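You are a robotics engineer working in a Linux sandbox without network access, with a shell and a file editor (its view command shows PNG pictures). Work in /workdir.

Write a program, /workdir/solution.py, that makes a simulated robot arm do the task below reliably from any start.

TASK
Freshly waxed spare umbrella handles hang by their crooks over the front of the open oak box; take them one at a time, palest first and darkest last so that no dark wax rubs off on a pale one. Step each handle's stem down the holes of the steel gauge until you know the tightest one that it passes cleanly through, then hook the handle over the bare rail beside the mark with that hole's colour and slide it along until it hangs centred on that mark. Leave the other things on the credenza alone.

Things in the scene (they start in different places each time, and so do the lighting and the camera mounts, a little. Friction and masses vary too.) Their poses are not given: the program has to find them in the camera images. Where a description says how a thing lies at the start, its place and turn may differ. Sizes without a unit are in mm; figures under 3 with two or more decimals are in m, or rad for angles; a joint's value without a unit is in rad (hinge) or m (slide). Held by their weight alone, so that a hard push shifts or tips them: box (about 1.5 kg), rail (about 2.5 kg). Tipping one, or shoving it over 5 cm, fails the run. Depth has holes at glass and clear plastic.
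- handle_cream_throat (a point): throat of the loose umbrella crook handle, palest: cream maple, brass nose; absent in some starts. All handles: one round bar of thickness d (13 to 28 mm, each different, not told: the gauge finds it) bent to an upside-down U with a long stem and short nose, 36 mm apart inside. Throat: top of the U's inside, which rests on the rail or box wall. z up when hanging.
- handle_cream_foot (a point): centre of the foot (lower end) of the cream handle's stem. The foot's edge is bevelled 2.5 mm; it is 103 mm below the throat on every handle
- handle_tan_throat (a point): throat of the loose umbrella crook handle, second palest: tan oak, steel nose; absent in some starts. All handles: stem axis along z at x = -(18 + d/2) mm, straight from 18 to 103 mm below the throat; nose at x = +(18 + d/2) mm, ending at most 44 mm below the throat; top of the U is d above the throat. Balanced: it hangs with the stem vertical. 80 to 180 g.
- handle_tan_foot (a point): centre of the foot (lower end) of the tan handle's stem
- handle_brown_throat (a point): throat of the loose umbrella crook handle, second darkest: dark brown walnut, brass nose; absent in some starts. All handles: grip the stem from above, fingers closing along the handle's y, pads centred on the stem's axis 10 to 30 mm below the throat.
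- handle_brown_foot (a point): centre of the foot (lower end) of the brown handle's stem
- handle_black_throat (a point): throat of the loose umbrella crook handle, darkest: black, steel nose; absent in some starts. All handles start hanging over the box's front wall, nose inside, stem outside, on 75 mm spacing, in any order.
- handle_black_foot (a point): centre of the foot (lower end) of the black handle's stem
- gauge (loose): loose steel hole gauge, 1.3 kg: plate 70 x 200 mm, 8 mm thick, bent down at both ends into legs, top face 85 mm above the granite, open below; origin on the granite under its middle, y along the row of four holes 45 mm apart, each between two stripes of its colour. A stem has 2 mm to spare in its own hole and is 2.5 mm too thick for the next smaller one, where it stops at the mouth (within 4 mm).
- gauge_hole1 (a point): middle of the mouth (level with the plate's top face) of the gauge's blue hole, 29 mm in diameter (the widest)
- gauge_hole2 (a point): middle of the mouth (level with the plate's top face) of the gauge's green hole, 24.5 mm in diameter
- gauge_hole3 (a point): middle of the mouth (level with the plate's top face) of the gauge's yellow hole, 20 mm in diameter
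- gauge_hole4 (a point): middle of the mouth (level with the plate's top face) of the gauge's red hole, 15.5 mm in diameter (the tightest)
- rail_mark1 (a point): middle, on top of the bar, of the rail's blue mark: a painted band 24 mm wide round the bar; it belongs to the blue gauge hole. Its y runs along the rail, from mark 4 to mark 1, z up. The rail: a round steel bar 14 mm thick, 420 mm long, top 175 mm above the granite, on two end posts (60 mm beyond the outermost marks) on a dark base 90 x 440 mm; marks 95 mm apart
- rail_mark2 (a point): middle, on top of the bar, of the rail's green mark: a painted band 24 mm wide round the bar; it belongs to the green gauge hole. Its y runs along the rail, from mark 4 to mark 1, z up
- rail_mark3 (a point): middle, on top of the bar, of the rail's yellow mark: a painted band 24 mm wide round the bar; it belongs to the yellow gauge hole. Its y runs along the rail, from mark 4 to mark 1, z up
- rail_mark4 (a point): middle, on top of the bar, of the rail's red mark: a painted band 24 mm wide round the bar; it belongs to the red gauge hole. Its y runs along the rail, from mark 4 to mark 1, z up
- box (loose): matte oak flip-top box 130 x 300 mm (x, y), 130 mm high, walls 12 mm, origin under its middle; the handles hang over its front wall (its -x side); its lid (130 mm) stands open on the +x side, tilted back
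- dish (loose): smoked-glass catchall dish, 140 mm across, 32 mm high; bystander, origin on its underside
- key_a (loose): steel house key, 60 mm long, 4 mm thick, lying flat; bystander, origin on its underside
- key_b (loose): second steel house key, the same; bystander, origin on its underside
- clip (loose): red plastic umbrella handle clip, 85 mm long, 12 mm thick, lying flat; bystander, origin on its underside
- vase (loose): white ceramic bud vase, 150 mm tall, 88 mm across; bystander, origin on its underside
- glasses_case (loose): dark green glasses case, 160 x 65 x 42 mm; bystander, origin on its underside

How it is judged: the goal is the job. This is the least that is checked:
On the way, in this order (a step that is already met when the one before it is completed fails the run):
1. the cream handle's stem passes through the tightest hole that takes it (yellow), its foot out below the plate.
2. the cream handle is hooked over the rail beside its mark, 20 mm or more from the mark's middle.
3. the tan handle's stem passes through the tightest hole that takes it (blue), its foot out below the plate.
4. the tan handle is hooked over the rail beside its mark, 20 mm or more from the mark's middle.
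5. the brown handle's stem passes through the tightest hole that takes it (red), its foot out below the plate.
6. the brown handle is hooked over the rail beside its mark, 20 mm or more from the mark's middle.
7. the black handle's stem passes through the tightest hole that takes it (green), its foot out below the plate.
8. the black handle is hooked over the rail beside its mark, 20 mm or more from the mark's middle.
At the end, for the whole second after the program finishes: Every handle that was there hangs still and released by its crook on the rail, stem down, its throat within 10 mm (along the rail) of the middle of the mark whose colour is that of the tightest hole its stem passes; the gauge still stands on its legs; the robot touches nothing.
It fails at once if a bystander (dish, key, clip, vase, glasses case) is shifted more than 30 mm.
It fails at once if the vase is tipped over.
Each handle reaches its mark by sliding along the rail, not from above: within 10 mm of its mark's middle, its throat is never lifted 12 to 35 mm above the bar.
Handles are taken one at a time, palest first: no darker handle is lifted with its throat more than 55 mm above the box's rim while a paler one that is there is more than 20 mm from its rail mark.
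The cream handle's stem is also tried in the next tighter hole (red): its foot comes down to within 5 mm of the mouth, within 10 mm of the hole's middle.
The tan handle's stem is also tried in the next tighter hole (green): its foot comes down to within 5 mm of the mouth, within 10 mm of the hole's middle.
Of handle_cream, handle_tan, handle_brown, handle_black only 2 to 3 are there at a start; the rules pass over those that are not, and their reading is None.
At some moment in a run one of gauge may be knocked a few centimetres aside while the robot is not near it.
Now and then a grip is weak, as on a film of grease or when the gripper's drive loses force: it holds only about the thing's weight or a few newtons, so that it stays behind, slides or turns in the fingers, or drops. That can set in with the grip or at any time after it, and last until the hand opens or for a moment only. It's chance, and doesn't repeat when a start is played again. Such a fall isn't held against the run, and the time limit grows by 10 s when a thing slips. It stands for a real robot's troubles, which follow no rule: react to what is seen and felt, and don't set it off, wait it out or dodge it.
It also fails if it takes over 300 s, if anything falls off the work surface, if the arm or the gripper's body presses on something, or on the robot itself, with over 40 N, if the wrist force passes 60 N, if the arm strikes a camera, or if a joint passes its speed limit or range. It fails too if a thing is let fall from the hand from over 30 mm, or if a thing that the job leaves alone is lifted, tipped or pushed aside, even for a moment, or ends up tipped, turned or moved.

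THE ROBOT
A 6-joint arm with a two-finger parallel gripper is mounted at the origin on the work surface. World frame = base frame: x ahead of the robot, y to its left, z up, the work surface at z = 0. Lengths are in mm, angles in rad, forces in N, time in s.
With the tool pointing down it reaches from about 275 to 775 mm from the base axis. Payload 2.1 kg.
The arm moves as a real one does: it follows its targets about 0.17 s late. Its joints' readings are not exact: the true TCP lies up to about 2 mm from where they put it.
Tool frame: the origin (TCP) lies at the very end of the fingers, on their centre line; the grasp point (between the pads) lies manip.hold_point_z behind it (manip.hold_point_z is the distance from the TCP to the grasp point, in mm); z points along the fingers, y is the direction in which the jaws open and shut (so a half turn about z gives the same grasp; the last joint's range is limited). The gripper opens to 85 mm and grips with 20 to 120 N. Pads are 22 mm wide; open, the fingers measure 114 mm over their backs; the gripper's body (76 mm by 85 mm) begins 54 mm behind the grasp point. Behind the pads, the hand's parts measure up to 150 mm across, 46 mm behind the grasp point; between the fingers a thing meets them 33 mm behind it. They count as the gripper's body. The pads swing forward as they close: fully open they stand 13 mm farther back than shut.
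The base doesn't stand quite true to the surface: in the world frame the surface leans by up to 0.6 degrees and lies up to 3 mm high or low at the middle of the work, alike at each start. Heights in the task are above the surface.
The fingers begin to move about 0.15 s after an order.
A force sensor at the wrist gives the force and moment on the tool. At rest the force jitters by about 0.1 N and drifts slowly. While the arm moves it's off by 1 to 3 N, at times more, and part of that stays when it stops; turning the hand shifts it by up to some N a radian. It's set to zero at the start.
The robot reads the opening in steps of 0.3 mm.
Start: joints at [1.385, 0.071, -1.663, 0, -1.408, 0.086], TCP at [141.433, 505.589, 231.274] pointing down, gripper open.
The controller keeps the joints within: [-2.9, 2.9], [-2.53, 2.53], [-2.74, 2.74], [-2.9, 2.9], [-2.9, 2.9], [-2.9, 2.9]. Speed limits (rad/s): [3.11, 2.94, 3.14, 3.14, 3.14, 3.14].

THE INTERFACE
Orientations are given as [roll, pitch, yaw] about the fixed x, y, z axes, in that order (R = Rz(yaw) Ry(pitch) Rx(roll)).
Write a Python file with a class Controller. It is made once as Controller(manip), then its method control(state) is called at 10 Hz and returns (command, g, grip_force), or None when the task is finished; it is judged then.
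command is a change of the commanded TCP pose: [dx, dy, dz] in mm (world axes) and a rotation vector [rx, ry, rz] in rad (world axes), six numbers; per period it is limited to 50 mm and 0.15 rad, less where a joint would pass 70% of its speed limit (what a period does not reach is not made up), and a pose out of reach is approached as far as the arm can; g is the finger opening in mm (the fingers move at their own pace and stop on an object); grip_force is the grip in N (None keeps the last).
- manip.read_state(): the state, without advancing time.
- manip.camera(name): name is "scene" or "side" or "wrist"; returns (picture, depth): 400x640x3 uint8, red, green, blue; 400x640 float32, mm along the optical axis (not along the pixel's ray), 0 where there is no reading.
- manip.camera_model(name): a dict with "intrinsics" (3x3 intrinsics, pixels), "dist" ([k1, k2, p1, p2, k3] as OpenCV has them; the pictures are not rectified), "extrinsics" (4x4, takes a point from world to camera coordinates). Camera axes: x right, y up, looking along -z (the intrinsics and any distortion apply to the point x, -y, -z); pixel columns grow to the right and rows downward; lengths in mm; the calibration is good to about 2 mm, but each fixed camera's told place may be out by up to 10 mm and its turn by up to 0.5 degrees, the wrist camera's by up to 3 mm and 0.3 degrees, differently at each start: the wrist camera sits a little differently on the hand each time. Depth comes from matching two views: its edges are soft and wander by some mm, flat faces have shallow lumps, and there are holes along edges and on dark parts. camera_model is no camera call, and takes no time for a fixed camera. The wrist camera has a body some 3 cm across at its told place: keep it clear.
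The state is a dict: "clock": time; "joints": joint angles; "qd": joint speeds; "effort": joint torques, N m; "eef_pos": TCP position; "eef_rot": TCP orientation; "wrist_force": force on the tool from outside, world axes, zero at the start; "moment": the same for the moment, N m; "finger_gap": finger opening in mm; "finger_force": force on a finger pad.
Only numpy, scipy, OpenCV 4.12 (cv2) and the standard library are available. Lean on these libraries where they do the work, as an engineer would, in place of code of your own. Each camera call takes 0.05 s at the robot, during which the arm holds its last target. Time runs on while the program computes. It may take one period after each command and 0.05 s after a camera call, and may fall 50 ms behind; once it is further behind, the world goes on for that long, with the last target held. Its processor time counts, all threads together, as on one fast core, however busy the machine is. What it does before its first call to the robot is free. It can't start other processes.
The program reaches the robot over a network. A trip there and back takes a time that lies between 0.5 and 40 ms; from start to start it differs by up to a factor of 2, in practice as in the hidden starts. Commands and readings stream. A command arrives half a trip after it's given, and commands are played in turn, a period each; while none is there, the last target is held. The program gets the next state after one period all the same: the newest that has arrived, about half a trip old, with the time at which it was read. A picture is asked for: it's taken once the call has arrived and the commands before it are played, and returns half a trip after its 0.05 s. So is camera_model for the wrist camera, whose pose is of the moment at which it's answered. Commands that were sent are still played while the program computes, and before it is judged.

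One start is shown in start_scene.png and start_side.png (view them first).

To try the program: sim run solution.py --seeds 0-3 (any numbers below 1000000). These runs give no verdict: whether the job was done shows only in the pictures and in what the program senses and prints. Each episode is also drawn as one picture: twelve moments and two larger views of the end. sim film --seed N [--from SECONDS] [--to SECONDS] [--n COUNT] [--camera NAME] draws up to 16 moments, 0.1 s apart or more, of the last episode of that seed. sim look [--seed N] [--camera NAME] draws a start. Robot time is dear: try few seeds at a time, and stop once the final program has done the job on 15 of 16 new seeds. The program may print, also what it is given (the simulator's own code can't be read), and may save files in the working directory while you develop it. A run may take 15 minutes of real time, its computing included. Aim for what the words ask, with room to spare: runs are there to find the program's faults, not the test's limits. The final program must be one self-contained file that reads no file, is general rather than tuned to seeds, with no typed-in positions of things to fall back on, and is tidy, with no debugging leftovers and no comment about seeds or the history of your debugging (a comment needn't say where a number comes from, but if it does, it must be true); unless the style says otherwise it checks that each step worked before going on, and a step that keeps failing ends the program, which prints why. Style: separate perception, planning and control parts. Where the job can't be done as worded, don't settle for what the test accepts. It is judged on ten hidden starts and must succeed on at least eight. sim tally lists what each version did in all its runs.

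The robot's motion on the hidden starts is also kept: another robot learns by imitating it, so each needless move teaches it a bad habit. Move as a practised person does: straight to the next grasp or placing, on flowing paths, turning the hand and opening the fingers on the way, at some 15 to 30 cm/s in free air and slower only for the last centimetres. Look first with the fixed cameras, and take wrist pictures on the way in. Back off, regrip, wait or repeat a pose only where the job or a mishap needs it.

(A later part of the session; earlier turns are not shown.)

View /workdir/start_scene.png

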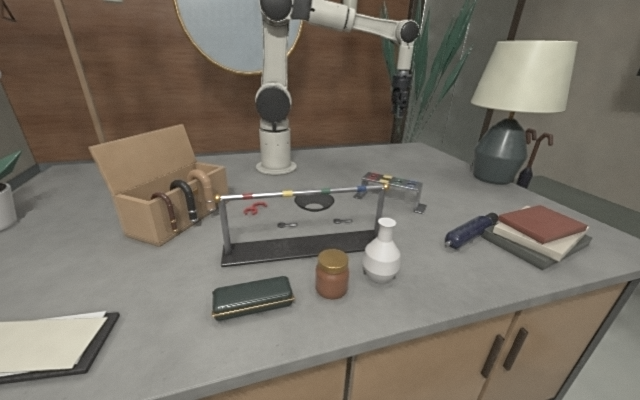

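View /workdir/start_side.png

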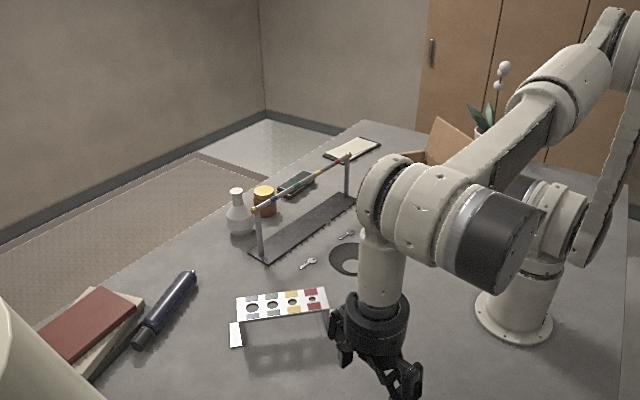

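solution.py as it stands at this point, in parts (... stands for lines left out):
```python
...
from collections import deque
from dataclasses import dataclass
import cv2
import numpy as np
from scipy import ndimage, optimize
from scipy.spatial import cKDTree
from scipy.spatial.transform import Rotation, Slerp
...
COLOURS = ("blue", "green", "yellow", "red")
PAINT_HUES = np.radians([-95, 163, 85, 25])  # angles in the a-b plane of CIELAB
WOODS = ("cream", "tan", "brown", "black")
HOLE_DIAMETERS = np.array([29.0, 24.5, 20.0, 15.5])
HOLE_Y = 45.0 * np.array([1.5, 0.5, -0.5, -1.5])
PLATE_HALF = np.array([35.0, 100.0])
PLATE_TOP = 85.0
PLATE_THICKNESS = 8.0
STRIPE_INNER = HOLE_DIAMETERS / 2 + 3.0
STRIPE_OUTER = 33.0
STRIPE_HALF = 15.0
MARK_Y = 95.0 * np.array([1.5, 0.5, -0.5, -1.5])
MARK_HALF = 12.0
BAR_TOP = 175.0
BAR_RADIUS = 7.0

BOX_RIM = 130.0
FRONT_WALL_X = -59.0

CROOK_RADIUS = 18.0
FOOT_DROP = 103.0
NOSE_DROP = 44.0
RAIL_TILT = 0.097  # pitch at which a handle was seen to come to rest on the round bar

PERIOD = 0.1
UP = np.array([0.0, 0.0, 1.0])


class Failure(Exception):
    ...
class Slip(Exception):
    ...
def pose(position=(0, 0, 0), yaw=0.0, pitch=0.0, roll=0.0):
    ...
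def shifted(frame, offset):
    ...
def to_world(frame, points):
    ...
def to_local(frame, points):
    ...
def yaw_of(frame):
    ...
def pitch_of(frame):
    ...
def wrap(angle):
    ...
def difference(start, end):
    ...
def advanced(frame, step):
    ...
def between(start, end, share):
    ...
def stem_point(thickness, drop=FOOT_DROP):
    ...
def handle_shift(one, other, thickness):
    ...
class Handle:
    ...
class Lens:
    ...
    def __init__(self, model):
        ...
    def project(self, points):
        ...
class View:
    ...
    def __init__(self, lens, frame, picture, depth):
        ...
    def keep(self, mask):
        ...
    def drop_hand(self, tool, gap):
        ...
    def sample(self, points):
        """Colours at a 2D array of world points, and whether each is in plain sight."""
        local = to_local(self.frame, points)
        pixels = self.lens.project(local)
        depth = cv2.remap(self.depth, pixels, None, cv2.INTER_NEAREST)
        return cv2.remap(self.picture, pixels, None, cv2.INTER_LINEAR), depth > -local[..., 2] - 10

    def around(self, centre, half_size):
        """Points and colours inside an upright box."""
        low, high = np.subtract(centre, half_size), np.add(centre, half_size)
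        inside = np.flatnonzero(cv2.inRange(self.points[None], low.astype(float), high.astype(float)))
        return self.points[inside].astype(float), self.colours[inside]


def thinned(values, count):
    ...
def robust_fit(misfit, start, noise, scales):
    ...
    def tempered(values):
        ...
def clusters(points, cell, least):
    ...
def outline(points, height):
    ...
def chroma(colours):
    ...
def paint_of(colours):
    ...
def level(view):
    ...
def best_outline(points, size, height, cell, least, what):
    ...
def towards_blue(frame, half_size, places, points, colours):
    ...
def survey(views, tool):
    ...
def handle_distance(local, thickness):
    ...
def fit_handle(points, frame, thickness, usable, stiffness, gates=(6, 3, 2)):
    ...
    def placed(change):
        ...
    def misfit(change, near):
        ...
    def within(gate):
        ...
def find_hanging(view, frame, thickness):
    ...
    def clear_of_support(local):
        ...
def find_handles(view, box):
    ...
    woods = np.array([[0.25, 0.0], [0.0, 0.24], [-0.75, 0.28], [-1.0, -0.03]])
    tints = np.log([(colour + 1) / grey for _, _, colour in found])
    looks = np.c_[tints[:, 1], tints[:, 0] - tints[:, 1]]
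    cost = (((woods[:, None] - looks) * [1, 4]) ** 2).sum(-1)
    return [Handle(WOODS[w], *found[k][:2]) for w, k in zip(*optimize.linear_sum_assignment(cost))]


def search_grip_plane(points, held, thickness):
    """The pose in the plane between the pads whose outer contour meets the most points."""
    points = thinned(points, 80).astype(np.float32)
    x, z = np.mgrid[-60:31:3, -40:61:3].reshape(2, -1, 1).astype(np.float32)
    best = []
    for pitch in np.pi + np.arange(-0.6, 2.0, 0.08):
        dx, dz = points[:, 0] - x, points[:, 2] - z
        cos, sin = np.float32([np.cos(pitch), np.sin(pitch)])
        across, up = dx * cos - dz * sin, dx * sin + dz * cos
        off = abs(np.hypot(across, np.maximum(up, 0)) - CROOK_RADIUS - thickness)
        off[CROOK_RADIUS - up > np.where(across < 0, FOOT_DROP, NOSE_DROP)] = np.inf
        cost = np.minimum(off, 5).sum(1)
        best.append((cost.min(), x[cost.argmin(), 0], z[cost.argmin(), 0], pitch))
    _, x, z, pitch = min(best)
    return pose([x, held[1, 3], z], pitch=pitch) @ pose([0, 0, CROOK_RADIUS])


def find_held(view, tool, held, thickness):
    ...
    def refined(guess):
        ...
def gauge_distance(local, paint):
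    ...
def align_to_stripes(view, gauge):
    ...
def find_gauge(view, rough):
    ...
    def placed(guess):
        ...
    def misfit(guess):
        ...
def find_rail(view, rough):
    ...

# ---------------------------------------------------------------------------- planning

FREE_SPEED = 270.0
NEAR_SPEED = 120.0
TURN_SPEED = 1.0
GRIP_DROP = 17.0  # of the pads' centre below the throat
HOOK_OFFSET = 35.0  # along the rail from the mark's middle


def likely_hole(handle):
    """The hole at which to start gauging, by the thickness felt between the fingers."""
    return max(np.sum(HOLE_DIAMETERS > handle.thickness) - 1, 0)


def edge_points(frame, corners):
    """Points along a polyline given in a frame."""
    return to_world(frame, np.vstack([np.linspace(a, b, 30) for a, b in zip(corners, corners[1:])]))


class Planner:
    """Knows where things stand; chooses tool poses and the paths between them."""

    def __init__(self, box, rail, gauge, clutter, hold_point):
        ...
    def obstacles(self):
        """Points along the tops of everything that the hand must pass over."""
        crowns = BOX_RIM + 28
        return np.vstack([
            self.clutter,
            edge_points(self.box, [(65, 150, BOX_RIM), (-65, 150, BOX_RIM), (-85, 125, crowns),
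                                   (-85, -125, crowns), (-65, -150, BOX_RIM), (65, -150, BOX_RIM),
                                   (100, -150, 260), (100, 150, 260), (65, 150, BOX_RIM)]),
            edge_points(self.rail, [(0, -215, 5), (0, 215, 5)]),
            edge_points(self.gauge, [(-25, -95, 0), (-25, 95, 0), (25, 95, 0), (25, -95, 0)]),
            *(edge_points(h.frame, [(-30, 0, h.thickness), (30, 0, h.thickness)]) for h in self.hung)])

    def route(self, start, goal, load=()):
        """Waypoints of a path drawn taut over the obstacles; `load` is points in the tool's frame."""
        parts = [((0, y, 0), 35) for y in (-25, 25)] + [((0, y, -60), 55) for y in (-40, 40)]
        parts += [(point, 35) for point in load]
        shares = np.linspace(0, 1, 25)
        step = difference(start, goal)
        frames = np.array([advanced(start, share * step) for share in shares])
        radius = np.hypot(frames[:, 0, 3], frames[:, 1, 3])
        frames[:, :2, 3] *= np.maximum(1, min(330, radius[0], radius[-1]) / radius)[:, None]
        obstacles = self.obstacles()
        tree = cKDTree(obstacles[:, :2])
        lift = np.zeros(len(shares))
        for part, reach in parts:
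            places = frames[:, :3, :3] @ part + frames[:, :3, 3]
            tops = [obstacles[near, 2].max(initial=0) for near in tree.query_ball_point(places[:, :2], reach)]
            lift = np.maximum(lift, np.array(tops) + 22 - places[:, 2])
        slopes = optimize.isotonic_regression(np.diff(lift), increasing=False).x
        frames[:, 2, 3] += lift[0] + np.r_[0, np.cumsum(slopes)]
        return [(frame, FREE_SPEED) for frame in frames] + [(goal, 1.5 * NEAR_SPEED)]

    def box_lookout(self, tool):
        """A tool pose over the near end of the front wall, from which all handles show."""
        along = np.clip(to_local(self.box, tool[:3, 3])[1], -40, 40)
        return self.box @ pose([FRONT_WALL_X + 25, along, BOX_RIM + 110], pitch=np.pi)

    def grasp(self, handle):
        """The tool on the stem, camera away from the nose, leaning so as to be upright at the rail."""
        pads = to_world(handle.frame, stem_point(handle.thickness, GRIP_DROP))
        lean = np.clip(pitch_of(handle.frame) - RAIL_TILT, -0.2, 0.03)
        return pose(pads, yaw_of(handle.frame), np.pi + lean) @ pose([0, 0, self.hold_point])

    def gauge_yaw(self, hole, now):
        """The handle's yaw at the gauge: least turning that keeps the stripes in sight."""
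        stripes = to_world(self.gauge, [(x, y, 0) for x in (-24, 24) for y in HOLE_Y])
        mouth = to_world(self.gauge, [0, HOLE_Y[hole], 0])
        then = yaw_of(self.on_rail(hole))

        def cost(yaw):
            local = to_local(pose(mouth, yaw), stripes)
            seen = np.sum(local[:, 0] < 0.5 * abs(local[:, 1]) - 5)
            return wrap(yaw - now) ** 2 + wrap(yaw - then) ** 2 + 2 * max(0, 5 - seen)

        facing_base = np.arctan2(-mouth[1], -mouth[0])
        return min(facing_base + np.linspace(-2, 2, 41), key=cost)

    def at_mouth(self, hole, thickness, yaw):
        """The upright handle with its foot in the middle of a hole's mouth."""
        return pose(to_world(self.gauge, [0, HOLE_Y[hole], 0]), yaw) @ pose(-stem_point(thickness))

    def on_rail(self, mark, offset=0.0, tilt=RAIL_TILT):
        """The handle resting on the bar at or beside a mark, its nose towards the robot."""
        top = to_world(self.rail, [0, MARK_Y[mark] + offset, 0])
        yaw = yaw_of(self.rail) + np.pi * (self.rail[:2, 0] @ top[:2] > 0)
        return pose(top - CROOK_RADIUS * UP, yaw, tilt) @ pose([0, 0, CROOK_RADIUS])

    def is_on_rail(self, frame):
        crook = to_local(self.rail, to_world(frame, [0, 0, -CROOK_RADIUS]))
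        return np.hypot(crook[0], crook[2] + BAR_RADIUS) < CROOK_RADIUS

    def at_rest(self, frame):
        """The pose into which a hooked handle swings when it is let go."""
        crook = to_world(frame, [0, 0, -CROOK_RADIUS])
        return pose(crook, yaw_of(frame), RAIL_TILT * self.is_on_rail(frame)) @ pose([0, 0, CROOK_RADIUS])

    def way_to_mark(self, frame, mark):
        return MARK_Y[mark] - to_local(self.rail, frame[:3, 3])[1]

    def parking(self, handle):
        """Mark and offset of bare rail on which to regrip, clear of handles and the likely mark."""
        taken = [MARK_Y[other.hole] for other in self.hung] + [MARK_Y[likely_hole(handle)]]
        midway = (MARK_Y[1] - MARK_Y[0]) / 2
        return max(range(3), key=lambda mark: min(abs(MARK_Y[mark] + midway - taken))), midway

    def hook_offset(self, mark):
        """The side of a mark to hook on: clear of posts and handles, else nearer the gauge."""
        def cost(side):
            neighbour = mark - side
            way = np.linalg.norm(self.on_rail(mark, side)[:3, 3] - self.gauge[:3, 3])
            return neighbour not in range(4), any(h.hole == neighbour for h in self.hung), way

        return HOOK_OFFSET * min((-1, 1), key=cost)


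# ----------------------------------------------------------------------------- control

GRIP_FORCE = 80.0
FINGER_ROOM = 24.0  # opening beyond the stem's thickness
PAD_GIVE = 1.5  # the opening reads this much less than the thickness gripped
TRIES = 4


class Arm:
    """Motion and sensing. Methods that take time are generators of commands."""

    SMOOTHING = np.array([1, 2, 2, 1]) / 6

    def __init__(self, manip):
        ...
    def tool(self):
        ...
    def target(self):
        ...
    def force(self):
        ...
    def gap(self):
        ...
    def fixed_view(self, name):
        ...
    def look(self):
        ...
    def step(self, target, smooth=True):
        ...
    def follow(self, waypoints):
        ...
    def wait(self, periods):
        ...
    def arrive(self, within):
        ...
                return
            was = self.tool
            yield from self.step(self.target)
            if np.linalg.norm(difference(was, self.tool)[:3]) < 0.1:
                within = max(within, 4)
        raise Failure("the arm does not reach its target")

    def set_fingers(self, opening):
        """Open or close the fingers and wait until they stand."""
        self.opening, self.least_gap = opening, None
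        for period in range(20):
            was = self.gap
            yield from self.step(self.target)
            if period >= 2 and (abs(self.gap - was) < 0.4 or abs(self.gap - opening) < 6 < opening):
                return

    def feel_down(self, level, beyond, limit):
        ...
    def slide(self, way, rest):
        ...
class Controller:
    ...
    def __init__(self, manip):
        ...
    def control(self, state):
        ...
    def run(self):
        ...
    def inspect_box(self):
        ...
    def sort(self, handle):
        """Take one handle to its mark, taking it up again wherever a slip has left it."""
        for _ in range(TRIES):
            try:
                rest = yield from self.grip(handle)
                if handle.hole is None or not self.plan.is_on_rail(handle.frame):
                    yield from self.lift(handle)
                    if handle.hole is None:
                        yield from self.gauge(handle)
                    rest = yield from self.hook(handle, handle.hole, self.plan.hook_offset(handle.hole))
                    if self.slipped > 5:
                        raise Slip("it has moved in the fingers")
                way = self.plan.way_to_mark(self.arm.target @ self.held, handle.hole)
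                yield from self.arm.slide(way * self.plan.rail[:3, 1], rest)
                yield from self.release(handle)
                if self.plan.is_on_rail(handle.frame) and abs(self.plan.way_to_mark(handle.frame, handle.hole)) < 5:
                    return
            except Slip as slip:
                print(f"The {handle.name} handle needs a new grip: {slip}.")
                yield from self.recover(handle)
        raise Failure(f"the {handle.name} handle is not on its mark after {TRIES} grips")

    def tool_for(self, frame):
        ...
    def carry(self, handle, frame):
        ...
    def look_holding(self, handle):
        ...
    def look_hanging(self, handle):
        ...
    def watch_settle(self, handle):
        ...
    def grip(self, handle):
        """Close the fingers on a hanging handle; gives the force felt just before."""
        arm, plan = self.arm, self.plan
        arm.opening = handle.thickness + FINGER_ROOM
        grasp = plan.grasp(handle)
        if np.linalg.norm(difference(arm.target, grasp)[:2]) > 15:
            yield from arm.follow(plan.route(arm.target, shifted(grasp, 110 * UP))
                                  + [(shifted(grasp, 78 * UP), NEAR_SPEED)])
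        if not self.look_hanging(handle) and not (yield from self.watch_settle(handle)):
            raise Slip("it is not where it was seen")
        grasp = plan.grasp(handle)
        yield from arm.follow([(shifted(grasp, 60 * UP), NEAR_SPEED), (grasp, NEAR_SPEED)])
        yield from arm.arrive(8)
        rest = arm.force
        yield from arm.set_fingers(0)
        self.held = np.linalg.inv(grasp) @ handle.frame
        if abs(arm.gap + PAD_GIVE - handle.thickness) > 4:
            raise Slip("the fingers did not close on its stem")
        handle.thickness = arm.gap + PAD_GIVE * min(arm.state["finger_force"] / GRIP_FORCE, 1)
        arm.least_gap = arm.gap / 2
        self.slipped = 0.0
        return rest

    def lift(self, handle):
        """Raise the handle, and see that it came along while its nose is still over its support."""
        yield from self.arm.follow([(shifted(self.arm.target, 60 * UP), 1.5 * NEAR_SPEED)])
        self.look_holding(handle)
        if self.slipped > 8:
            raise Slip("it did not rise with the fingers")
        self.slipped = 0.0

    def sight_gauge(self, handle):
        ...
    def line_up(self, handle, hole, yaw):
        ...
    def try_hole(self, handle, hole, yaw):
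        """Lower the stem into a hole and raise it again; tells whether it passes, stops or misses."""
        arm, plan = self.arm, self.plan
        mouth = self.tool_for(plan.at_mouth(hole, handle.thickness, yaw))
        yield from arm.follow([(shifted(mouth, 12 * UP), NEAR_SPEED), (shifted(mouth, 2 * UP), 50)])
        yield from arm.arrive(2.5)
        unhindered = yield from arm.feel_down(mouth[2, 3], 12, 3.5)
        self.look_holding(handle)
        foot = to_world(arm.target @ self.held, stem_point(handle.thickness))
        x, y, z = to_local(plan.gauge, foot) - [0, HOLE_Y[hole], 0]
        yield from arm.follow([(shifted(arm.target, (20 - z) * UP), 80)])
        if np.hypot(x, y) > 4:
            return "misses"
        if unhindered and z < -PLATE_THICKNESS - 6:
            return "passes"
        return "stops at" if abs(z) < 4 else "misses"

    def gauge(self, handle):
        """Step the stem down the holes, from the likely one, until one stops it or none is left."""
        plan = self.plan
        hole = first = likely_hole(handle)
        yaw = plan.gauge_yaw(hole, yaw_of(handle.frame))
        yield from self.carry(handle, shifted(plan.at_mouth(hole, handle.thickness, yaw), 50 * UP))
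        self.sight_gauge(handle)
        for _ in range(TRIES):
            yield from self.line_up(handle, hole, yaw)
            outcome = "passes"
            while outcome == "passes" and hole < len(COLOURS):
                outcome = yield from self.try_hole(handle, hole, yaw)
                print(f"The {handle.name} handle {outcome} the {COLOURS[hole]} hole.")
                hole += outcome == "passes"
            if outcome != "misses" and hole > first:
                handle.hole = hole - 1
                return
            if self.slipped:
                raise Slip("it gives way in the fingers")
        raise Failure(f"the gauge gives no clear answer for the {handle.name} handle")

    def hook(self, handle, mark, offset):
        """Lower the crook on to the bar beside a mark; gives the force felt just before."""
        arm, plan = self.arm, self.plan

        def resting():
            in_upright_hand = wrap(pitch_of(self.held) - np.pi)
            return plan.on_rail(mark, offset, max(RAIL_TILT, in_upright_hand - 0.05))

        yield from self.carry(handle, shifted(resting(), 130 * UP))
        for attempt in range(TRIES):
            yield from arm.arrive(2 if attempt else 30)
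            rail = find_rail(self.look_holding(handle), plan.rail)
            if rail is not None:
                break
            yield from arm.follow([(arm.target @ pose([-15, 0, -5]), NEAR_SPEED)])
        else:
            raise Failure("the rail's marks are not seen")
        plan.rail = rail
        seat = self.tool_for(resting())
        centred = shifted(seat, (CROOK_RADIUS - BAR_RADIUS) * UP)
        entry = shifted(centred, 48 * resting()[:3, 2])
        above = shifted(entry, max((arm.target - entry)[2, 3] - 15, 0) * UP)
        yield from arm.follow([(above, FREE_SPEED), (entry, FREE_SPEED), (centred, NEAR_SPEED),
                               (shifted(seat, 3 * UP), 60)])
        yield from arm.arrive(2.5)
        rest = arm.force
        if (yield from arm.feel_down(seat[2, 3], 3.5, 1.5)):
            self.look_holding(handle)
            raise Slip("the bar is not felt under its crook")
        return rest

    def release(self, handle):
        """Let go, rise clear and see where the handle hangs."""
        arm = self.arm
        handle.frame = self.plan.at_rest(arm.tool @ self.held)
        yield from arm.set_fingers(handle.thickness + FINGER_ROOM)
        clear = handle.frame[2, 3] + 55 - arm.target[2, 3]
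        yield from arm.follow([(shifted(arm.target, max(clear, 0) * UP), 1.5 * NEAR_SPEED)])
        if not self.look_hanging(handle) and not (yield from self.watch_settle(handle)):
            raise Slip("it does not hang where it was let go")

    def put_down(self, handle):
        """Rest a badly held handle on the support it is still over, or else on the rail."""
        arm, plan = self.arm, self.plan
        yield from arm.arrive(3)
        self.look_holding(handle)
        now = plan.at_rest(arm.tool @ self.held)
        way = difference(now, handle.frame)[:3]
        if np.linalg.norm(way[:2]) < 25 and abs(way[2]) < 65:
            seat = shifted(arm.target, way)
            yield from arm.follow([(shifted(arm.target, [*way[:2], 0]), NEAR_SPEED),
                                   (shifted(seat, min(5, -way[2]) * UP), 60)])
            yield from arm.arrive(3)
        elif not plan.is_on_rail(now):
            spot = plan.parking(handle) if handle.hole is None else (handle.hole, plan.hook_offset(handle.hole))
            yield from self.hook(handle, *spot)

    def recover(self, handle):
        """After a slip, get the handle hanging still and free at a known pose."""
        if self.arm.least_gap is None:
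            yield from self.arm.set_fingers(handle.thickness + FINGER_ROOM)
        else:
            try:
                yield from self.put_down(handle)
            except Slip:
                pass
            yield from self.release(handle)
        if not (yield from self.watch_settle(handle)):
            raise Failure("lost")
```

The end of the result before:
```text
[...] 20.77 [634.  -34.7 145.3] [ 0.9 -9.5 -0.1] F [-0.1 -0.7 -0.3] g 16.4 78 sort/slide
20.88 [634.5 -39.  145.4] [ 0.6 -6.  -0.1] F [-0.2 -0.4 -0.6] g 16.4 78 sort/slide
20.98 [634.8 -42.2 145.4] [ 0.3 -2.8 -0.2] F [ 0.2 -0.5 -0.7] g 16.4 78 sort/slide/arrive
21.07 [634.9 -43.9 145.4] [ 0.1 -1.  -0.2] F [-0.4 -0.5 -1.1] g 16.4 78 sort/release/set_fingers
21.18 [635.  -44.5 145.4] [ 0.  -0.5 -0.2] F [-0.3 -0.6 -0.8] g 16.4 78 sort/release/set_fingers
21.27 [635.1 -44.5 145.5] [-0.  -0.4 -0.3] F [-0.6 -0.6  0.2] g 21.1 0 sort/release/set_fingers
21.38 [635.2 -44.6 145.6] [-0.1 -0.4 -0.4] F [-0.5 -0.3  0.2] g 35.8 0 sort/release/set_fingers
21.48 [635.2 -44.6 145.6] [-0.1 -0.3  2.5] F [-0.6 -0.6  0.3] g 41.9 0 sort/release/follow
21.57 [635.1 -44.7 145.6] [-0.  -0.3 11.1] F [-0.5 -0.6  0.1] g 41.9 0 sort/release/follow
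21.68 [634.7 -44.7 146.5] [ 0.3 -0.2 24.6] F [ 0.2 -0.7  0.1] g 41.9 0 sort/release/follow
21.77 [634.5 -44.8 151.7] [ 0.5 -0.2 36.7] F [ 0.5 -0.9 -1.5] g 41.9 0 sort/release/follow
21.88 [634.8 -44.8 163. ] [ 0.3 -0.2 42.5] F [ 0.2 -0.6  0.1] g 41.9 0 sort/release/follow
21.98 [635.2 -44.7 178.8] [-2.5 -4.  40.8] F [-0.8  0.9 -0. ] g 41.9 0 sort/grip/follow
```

```bash
cd /workdir; cat edh.py - > ed3.py <<'E'
rep("RAIL_TILT = 0.097  # pitch at which a handle was seen to come to rest on the round bar","RAIL_TILT = 0.135  # measured pitch at which the handles come to rest on the round bar")
rep("def search_grip_plane",'''def find_caught(view, handle, gauge, rail):
    """Pose of a dropped handle that stands in the gauge or hangs below its last pose, or None."""
    guesses = []
    points, _ = view.around(gauge[:3, 3] + 55 * UP, [160, 160, 35])
    points = points[(abs(to_local(gauge, points)[:, :2]) < [55, 125]).all(1)]
    if len(points) > 40:
        top = np.percentile(points[:, 2], 95)
        throat = np.r_[np.median(points[points[:, 2] > top - 3, :2], axis=0), top - handle.thickness]
        reaches = throat - to_world(gauge, [(0, y, 0) for y in HOLE_Y[HOLE_DIAMETERS > handle.thickness]])
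        guesses += [pose(throat, np.arctan2(y, x)) for x, y, _ in reaches if np.hypot(x, y) < 45]
    beside = to_world(rail, to_local(rail, handle.frame[:3, 3]) * [0, 1, 0])
    if np.linalg.norm((beside - handle.frame[:3, 3])[:2]) < 25:
        guesses.append(pose(beside, yaw_of(handle.frame), RAIL_TILT))
    for guess in guesses:
        seen = find_hanging(view, guess, handle.thickness)
        if seen and abs(seen[1] - handle.thickness) < 2.5:
            return seen[0]
    return None


def find_lying(view, handle):
    """Pose of a dropped handle that lies on its side, by its shape in a height map; or None."""
    cell, size, thickness = 3.0, 220, handle.thickness
    corner = handle.frame[:2, 3] - cell * size / 2
    points, _ = view.around([*handle.frame[:2, 3], 55], [cell * (size / 2 - 1)] * 2 + [70])
    heights = np.full((size, size), -np.inf)
    np.maximum.at(heights, tuple(np.round((points[:, :2] - corner) / cell).astype(int).T), points[:, 2])
    gaps, nearest = ndimage.distance_transform_edt(np.isinf(heights), return_indices=True)
    heights = np.where(gaps < 2, heights[tuple(nearest)], np.median(points[:, 2]))
    ridge = ndimage.white_tophat(heights, 13)
    raised = ((ridge > 0.45 * thickness) & (ridge < thickness + 14)).astype(np.float32)

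    patch = np.dstack([*np.mgrid[-40:41, -40:41] * cell, np.zeros((81, 81))])
    matches = []
    for roll in (-np.pi / 2, np.pi / 2):
        for yaw in np.arange(0, 2 * np.pi, 0.1):
            distance = handle_distance(to_local(pose(yaw=yaw, roll=roll), patch), thickness)
            body, margin = distance < -2, (distance > 4) & (distance < 12)
            score = cv2.filter2D(raised, -1, body / body.sum() - 0.7 * margin / margin.sum(),
                                 borderType=cv2.BORDER_CONSTANT)
            matches.append((score.max(), np.unravel_index(score.argmax(), score.shape), yaw, roll))
    score, place, yaw, roll = max(matches)
    if score < 0.6:
        return None
    frame = pose([*(corner + cell * np.array(place)), 0], yaw, roll=roll)
    over = handle_distance(to_local(frame, points * [1, 1, 0]), thickness) < -thickness / 4
    frame[2, 3] = np.median(points[over, 2]) - thickness / 2
    near = np.linalg.norm(points - frame[:3, 3], axis=1) < 125
    frame, _, fits = fit_handle(points[near], frame, thickness, lambda local: local[:, 1] * roll > 0,
                                [0.1, 0.1, 0.1, 10, 10, 10, 100])
    return frame if fits[over[near]].mean() > 0.6 else None


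def search_grip_plane''')
rep('''    def around(self''','''    def is_bare(self, points):
        """Whether the depth picture shows a surface at nearly all these world points."""
        local = to_local(self.frame, points)[None]
        depth = cv2.remap(self.depth, self.lens.project(local), None, cv2.INTER_NEAREST)
        return np.mean(abs(depth + local[..., 2]) < 5) > 0.95

    def around(self''')
rep('''def edge_points''','''def hand_angles(tool):
    """Yaw from the arm's own direction, pitch and roll of a tool; zero when it points down."""
    roll, pitch, yaw = Rotation.from_matrix(tool[:3, :3] * [1, -1, -1]).as_euler("xyz")
    return np.array([wrap(yaw - np.arctan2(tool[1, 3], tool[0, 3])), pitch, roll])


def is_reachable(tool):
    wrist = to_world(tool, [0, 0, -WRIST_TO_TOOL]) - SHOULDER_HEIGHT * UP
    return np.hypot(*wrist[:2]) > 290 and np.linalg.norm(wrist) < WRIST_REACH and abs(hand_angles(tool)[0]) < 2.3


def edge_points''')
rep("HOOK_OFFSET = 35.0  # along the rail from the mark's middle\n",'''HOOK_OFFSET = 35.0  # along the rail from the mark's middle
SLANT = np.pi / 4  # of the hand on a lying handle, so that it can turn it upright
SHOULDER_HEIGHT = 293.0
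WRIST_TO_TOOL = 326.0
WRIST_REACH = 830.0
# The hand as balls in the tool's frame: fingertips, knuckles, body and camera.
HAND = ([((0, y, -8), 15) for y in (-24, 24)]
        + [((0, y, z), 25) for y in (-46, 46) for z in (-62, -90)]
        + [((0, 0, z), 48) for z in (-115, -170, -230)] + [((73, -22, -143), 32)])
''')
rep("[(-25, -95, 0), (-25, 95, 0), (25, 95, 0), (25, -95, 0)]","[(-35, -100, 0), (-35, 100, 0), (35, 100, 0), (35, -100, 0), (-35, -100, 0)]")
cut("    def route(","    def box_lookout",'''    def lift_needed(self, tools, balls, margin, obstacles):
        """How far each tool pose must rise for balls fixed to it to clear the obstacles."""
        tree = cKDTree(obstacles[:, :2])
        lift = np.zeros(len(tools))
        for centre, radius in balls:
            places = tools[:, :3, :3] @ centre + tools[:, :3, 3]
            tops = [obstacles[near, 2].max(initial=-np.inf)
                    for near in tree.query_ball_point(places[:, :2], radius + margin)]
            lift = np.maximum(lift, np.array(tops) + 0.6 * (radius + margin) - places[:, 2])
        return lift

    def route(self, start, goal, load=()):
        """Waypoints of a path drawn taut over the obstacles; `load` is points in the tool's frame."""
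        places = np.linspace(start[:3, 3], goal[:3, 3], 25)
        radius = np.hypot(places[:, 0], places[:, 1])
        places[:, :2] *= np.maximum(1, min(330, radius[0], radius[-1]) / radius)[:, None]
        angles = np.linspace(hand_angles(start), hand_angles(goal), len(places)) + [0, 0, np.pi]
        angles[:, 0] += np.arctan2(places[:, 1], places[:, 0])
        tools = np.array([pose(place, *turn) for place, turn in zip(places, angles)])
        lift = self.lift_needed(tools, HAND + [(point, 15) for point in load], 24, self.obstacles())
        slopes = optimize.isotonic_regression(np.diff(lift), increasing=False).x
        tools[:, 2, 3] += lift[0] + np.r_[0, np.cumsum(slopes)]
        return [(tool, FREE_SPEED) for tool in tools] + [(goal, 1.5 * NEAR_SPEED)]

    def lookout(self, point):
        """A tool pose that gives a wide view of the surface around a point."""
        return pose([*point[:2], 250], np.arctan2(point[1], point[0]), roll=np.pi) @ pose([-30, 0, 0])

''')
cut("        pads = to_world(handle.frame, stem_point(handle.thickness, GRIP_DROP))","    def at_mouth",'''        pads = to_world(handle.frame, stem_point(handle.thickness, GRIP_DROP))
        if self.is_in_gauge(handle):
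            rise = max(self.gauge[2, 3] + self.hold_point + 4 - pads[2], 0)
            pads += rise * (UP + 0.35 * handle.frame[:3, 0])
        lean = np.clip(pitch_of(handle.frame) - RAIL_TILT, -0.2, 0.03)
        return pose(pads, yaw_of(handle.frame), np.pi + lean) @ pose([0, 0, self.hold_point])

    def is_in_gauge(self, handle):
        x, y, z = to_local(self.gauge, to_world(handle.frame, stem_point(handle.thickness, GRIP_DROP)))
        return abs(x) < 20 and abs(y) < 90 and z < 60

    def side_grasp(self, frame, thickness, slant):
        """The tool across the stem of a lying handle, slanted towards its crook."""
        corner = to_world(frame, stem_point(thickness, CROOK_RADIUS + thickness / 2))
        tool = pose(corner + (2 - thickness / 2) * UP, np.arctan2(frame[1, 2], frame[0, 2]), slant, np.pi)
        return tool @ pose([-11 * (slant > 0), 0, 0])

    def pick_up_plan(self, handle, view):
        """For a lying handle: (slanted grasp, None), or an upright grasp and where to move it first."""
        points, _ = view.around(handle.frame[:3, 3], [300, 300, 300])
        surface = np.median(points[:, 2])
        points = points[(points[:, 2] > handle.frame[2, 3] + 3)
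                        & (handle_distance(to_local(handle.frame, points), handle.thickness) > 6)]
        obstacles = np.vstack([self.obstacles(), thinned(points, 3000)])
        obstacles = obstacles[obstacles[:, 2] > handle.frame[2, 3]]

        def is_free(tool, margin, among=obstacles):
            return is_reachable(tool) and self.lift_needed(tool[None], HAND, margin, among)[0] == 0

        slanted = self.side_grasp(handle.frame, handle.thickness, SLANT)
        if is_free(slanted, 4):
            return slanted, None
        upright = self.side_grasp(handle.frame, handle.thickness, 0)
        grasps = [upright @ pose([-along, 0, 0], turn) for along in (0, 20, 40, 55) for turn in (0, np.pi)]
        grasps = [grasp for grasp in grasps if is_free(grasp, 1)]
        outward = np.arctan2(handle.frame[1, 3], handle.frame[0, 3])
        roll = np.copysign(np.pi / 2, handle.frame[2, 1])
        footprint = np.array([(x, 0, z) for x in range(-60, 61, 15) for z in range(-115, 40, 15)])
        everything = np.vstack([obstacles, self.obstacles()])
        for shift in sorted(np.mgrid[-240:241:40, -240:241:40].reshape(2, -1).T, key=np.linalg.norm):
            for turn in (0, -0.8, 0.8, -1.6, 1.6):
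                spot = pose([*handle.frame[:2, 3] + shift, surface], outward + turn + roll, roll=roll)
                ground = to_world(spot, footprint)
                covered = handle_distance(to_local(handle.frame, ground), handle.thickness) < 20
                spot = shifted(spot, handle.thickness / 2 * UP)
                if (grasps and view.is_bare(ground[~covered])
                        and is_free(self.side_grasp(spot, handle.thickness, SLANT), 20, everything)):
                    for grasp in grasps:
                        if is_free(spot @ np.linalg.inv(handle.frame) @ grasp, 10, everything):
                            return grasp, spot
        raise Failure(f"the {handle.name} handle lies where the hand cannot take it")

    def gauge_yaw(self, hole, handle, held):
        """The handle's yaw at the gauge: least turning that keeps the stripes in sight."""
        stripes = to_world(self.gauge, [(x, y, 0) for x in (-24, 24) for y in HOLE_Y])
        mouth = to_world(self.gauge, [0, HOLE_Y[hole], 0])
        now, then = yaw_of(handle.frame), yaw_of(self.on_rail(hole))

        def cost(yaw):
            local = to_local(pose(mouth, yaw), stripes)
            seen = np.sum(local[:, 0] < 0.5 * abs(local[:, 1]) - 5)
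            tool = shifted(self.at_mouth(hole, handle.thickness, yaw), 60 * UP) @ np.linalg.inv(held)
            return (wrap(yaw - now) ** 2 + wrap(yaw - then) ** 2 + 2 * max(0, 5 - seen)
                    + 6 * (not is_reachable(tool)))

        facing_base = np.arctan2(-mouth[1], -mouth[0])
        return min(facing_base + np.linspace(-2, 2, 41), key=cost)

''')
cut("    def parking","    def hook_offset",'''    def parking(self, handle, tool):
        """Mark and offset of bare rail on which to regrip, clear of handles and of that mark."""
        mark = likely_hole(handle)

        def merit(y):
            room = min([abs(y - MARK_Y[other.hole]) for other in self.hung] + [2 * abs(y - MARK_Y[mark]), 90])
            return room, -abs(y - to_local(self.rail, tool[:3, 3])[1])

        bare = [y + side for y in MARK_Y for side in (-47.5, -28, 28, 47.5) if abs(y + side) < MARK_Y[0]]
        return mark, max(bare, key=merit) - MARK_Y[mark]

''')
rep('''                    if self.slipped > 5:
                        raise Slip("it has moved in the fingers")
''','''                    if pitch_of(self.arm.tool @ self.held) > RAIL_TILT + 0.15:
                        raise Slip("it has turned in the fingers")
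''')
rep('''                rest = yield from self.grip(handle)
                if handle.hole is None or not self.plan.is_on_rail(handle.frame):
''','''                if upset:
                    yield from self.recover(handle)
                upset = False
                rest = yield from self.grip(handle)
                if handle.hole is None or not self.plan.hangs_within(handle, 60):
''')
rep('''has left it."""
        for _ in range(TRIES):''','''has left it."""
        upset = False
        for _ in range(TRIES + 2):''')
rep("if self.plan.is_on_rail(handle.frame) and abs(self.plan.way_to_mark(handle.frame, handle.hole)) < 5:","if self.plan.hangs_within(handle, 5):")
rep('''                yield from self.recover(handle)
        raise Failure(f"the {handle.name} handle is not on its mark after {TRIES} grips")''','''                upset = True
        raise Failure(f"the {handle.name} handle keeps failing to reach its mark")''')
rep('''    def parking''','''    def hangs_within(self, handle, distance):
        """Whether a gauged handle hangs on the rail this near its mark."""
        return self.is_on_rail(handle.frame) and abs(self.way_to_mark(handle.frame, handle.hole)) < distance

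    def parking''')
rep('''        yield from self.arm.follow([(shifted(self.arm.target, 60 * UP), 1.5 * NEAR_SPEED)])
        self.look_holding(handle)
        if self.slipped > 8:
            raise Slip("it did not rise with the fingers")
''','''        arm, crook = self.arm, [0, 0, -CROOK_RADIUS]
        before = to_world(self.held, crook)
        in_gauge = self.plan.is_in_gauge(handle)
        yield from arm.follow([(shifted(arm.target, 60 * UP), 60 if in_gauge else 1.5 * NEAR_SPEED)])
        self.look_holding(handle)
        if np.linalg.norm(to_world(self.held, crook) - before) > 6:
            raise Slip("it did not rise with the fingers")
        if in_gauge:
            yield from arm.follow([(shifted(arm.target, 50 * (arm.target @ self.held)[:3, 2]), 80)])
''')
rep("mouth[2, 3], 12, 3.5","mouth[2, 3], 19, 3.5")
rep('''        foot = to_world(arm.target @ self.held, stem_point(handle.thickness))
''','''        foot = to_world(arm.tool @ self.held, stem_point(handle.thickness))
''')
rep("(20 - z) * UP","(20 - z + (arm.tool - arm.target)[2, 3]) * UP")
rep("plan.gauge_yaw(hole, yaw_of(handle.frame))","plan.gauge_yaw(hole, handle, self.held)")
cut("    def hook(","        seat = self.tool_for(resting())",'''    def sight_rail(self, look):
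        for attempt in range(TRIES):
            yield from self.arm.arrive(2 if attempt else 30)
            rail = find_rail(look(), self.plan.rail)
            if rail is not None:
                self.plan.rail = rail
                return
            yield from self.arm.follow([(self.arm.target @ pose([-15, 0, -5]), NEAR_SPEED)])
        raise Failure("the rail's marks are not seen")

    def hook(self, handle, mark, offset):
        """Lower the crook on to the bar beside a mark; gives the force felt just before."""
        arm, plan = self.arm, self.plan

        def resting():
            in_upright_hand = wrap(pitch_of(self.held) - np.pi)
            return plan.on_rail(mark, offset, max(RAIL_TILT, in_upright_hand - 0.08))

        yield from self.carry(handle, shifted(resting(), 130 * UP))
        yield from self.sight_rail(lambda: self.look_holding(handle))
''')
rep('''        handle.frame = self.plan.at_rest(arm.tool @ self.held)
''','''        handle.frame, self.held = self.plan.at_rest(arm.tool @ self.held), None
''')
rep('''        self.held = np.linalg.inv(grasp) @ handle.frame
        if abs(arm.gap + PAD_GIVE - handle.thickness) > 4:
            raise Slip("the fingers did not close on its stem")
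        handle.thickness = arm.gap + PAD_GIVE * min(arm.state["finger_force"] / GRIP_FORCE, 1)
        arm.least_gap = arm.gap / 2
        self.slipped = 0.0
        return rest
''','''        return rest

    def close_on(self, handle):
        arm = self.arm
        yield from arm.set_fingers(0)
        if abs(arm.gap + PAD_GIVE - handle.thickness) > 4:
            raise Slip("the fingers did not close on its stem")
        handle.thickness = arm.gap + PAD_GIVE * min(arm.state["finger_force"] / GRIP_FORCE, 1)
        self.held, self.slipped = np.linalg.inv(arm.target) @ handle.frame, 0.0
        arm.least_gap = arm.gap / 2
''')
rep('''        rest = arm.force
        yield from arm.set_fingers(0)
''','''        rest = arm.force
        yield from self.close_on(handle)
''')
cut("    def put_down",None,'''    def put_down(self, handle):
        """Rest a badly held handle on the support that it is still over, or else on the rail."""
        arm, plan = self.arm, self.plan
        yield from arm.halt()
        self.look_holding(handle)
        now = plan.at_rest(arm.tool @ self.held)
        way = difference(now, plan.at_rest(handle.frame))[:3]
        if np.linalg.norm(way[:2]) < 25 and abs(way[2]) < (80 if plan.is_in_gauge(handle) else 45):
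            yield from arm.follow([(shifted(arm.target, [*way[:2], 0]), 60),
                                   (shifted(arm.target, [*way[:2], min(way[2] + 4, 0)]), 60)])
            yield from arm.arrive(3)
        elif not plan.is_on_rail(now):
            spot = (plan.parking(handle, arm.tool) if handle.hole is None
                    else (handle.hole, plan.hook_offset(handle.hole)))
            yield from self.hook(handle, *spot)
        yield from self.release(handle)

    def search(self, handle):
        """Find a handle that is no longer in the hand; gives the view if it lies on its side."""
        arm, plan = self.arm, self.plan
        rested, lost = handle.frame, handle.frame if self.held is None else arm.tool @ self.held
        self.held = None
        yield from arm.halt()
        yield from arm.set_fingers(handle.thickness + FINGER_ROOM)
        yield from arm.follow([(shifted(arm.target, np.clip(250 - arm.target[2, 3], 0, 80) * UP), NEAR_SPEED)])
        for shift in ((0, 0), (-110, 0), (0, 130), (0, -130), (90, 0)):
            lookout = plan.lookout(lost[:2, 3] + shift)
            if not is_reachable(lookout):
                continue
            yield from arm.follow(plan.route(arm.target, lookout))
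            yield from arm.arrive(1.5)
            view, _ = arm.look()
            seen = find_hanging(view, rested, handle.thickness)
            frame = seen[0] if seen else find_caught(view, lost, handle.thickness, plan.gauge, plan.rail)
            lying = frame is None
            if lying:
                frame = find_lying(view, lost, handle.thickness)
            if frame is not None:
                handle.frame = frame
                return view if lying else None
        raise Failure(f"the {handle.name} handle has dropped and is not found")

    def take_lying(self, handle, grasp):
        arm = self.arm
        arm.opening = handle.thickness + 14
        back = grasp @ pose([0, 0, -35])
        yield from arm.follow(self.plan.route(arm.target, shifted(back, 40 * UP))
                              + [(shifted(grasp, 30 * UP), NEAR_SPEED), (shifted(grasp, 4 * UP), 60)])
        yield from arm.arrive(2)
        if not (yield from arm.feel_down(grasp[2, 3], 1, 2)):
            yield from arm.step(shifted(arm.target, 1.5 * UP), smooth=False)
        yield from self.close_on(handle)
        stem = to_world(self.held, stem_point(handle.thickness, 30))
        self.held = shifted(self.held, [0, -stem[1], 0])
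        yield from arm.follow([(shifted(arm.target, 40 * UP), NEAR_SPEED)])

    def move_lying(self, handle, spot):
        """Lay a handle held from the side on a free spot; gives a new view of it."""
        arm = self.arm
        seat = self.tool_for(spot)
        yield from self.carry(handle, shifted(spot, 40 * UP))
        yield from arm.follow([(shifted(seat, 7 * UP), 60)])
        yield from arm.arrive(2)
        yield from arm.feel_down(seat[2, 3], 3, 2)
        handle.frame, self.held = spot, None
        yield from arm.set_fingers(handle.thickness + 14)
        return (yield from self.search(handle))

    def hang_lying(self, handle):
        """Turn a handle held from the side upright and leave it on the rail."""
        arm, plan = self.arm, self.plan
        spot = plan.parking(handle, arm.tool)
        yield from self.carry(handle, shifted(plan.lookout(plan.on_rail(*spot)[:3, 3]), 40 * UP) @ self.held)
        yield from self.sight_rail(lambda: arm.look()[0])
        # The bar goes between the inner finger and the nose, with the hand as steep as may be.
        seat = min((self.tool_for(plan.on_rail(*spot, 0) @ pose([-6.5, 0, 0], roll=roll)) for roll in (-0.35, 0.35)),
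                   key=lambda tool: tool[2, 2])
        yield from arm.follow([(shifted(seat, 130 * UP), NEAR_SPEED), (shifted(seat, 48 * UP), NEAR_SPEED)])
        yield from arm.arrive(2)
        yield from arm.feel_down(seat[2, 3], 0, 3)
        if (arm.tool - seat)[2, 3] > 22:
            raise Failure(f"the {handle.name} handle, picked up from the surface, does not go over the rail")
        handle.frame, self.held = plan.on_rail(*spot), None
        yield from arm.set_fingers(handle.thickness + 6)
        yield from arm.follow([(arm.target @ pose([0, 0, -110]), 60)])

    def recover(self, handle):
        """After a slip, get the handle upright, still and free at a known pose."""
        if self.arm.least_gap is not None:
            yield from self.put_down(handle)
        else:
            view = yield from self.search(handle)
            for _ in range(TRIES):
                if view is None:
                    return
                grasp, spot = self.plan.pick_up_plan(handle, view)
                yield from self.take_lying(handle, grasp)
                if spot is None:
                    yield from self.hang_lying(handle)
                    break
                view = yield from self.move_lying(handle, spot)
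        if not (yield from self.watch_settle(handle)):
            raise Slip("it does not hang where it was left")
''')
rep('''    def set_fingers''','''    def halt(self):
        """Give up the rest of the path and come to a stand."""
        self.targets.extend([self.commanded] * len(self.SMOOTHING))
        yield from self.arrive(3)

    def set_fingers''')
i=s.index("def find_caught");j=s.index("def search_grip_plane");t=s[i:j]
t=t.replace("view, handle, gauge","view, lost, thickness, gauge").replace("(view, handle)","(view, lost, thickness)").replace("cell, size, thickness = 3.0, 220, handle.thickness","cell, size = 3.0, 220").replace("handle.thickness","thickness").replace("handle.frame","lost").replace("hangs below its last pose","hangs below where it was lost")
s=s[:i]+t+s[j:]
open('solution.py','w').write(s)
E
cp solution.py v_b.py; python3 ed3.py; python3 -c "import solution"
```

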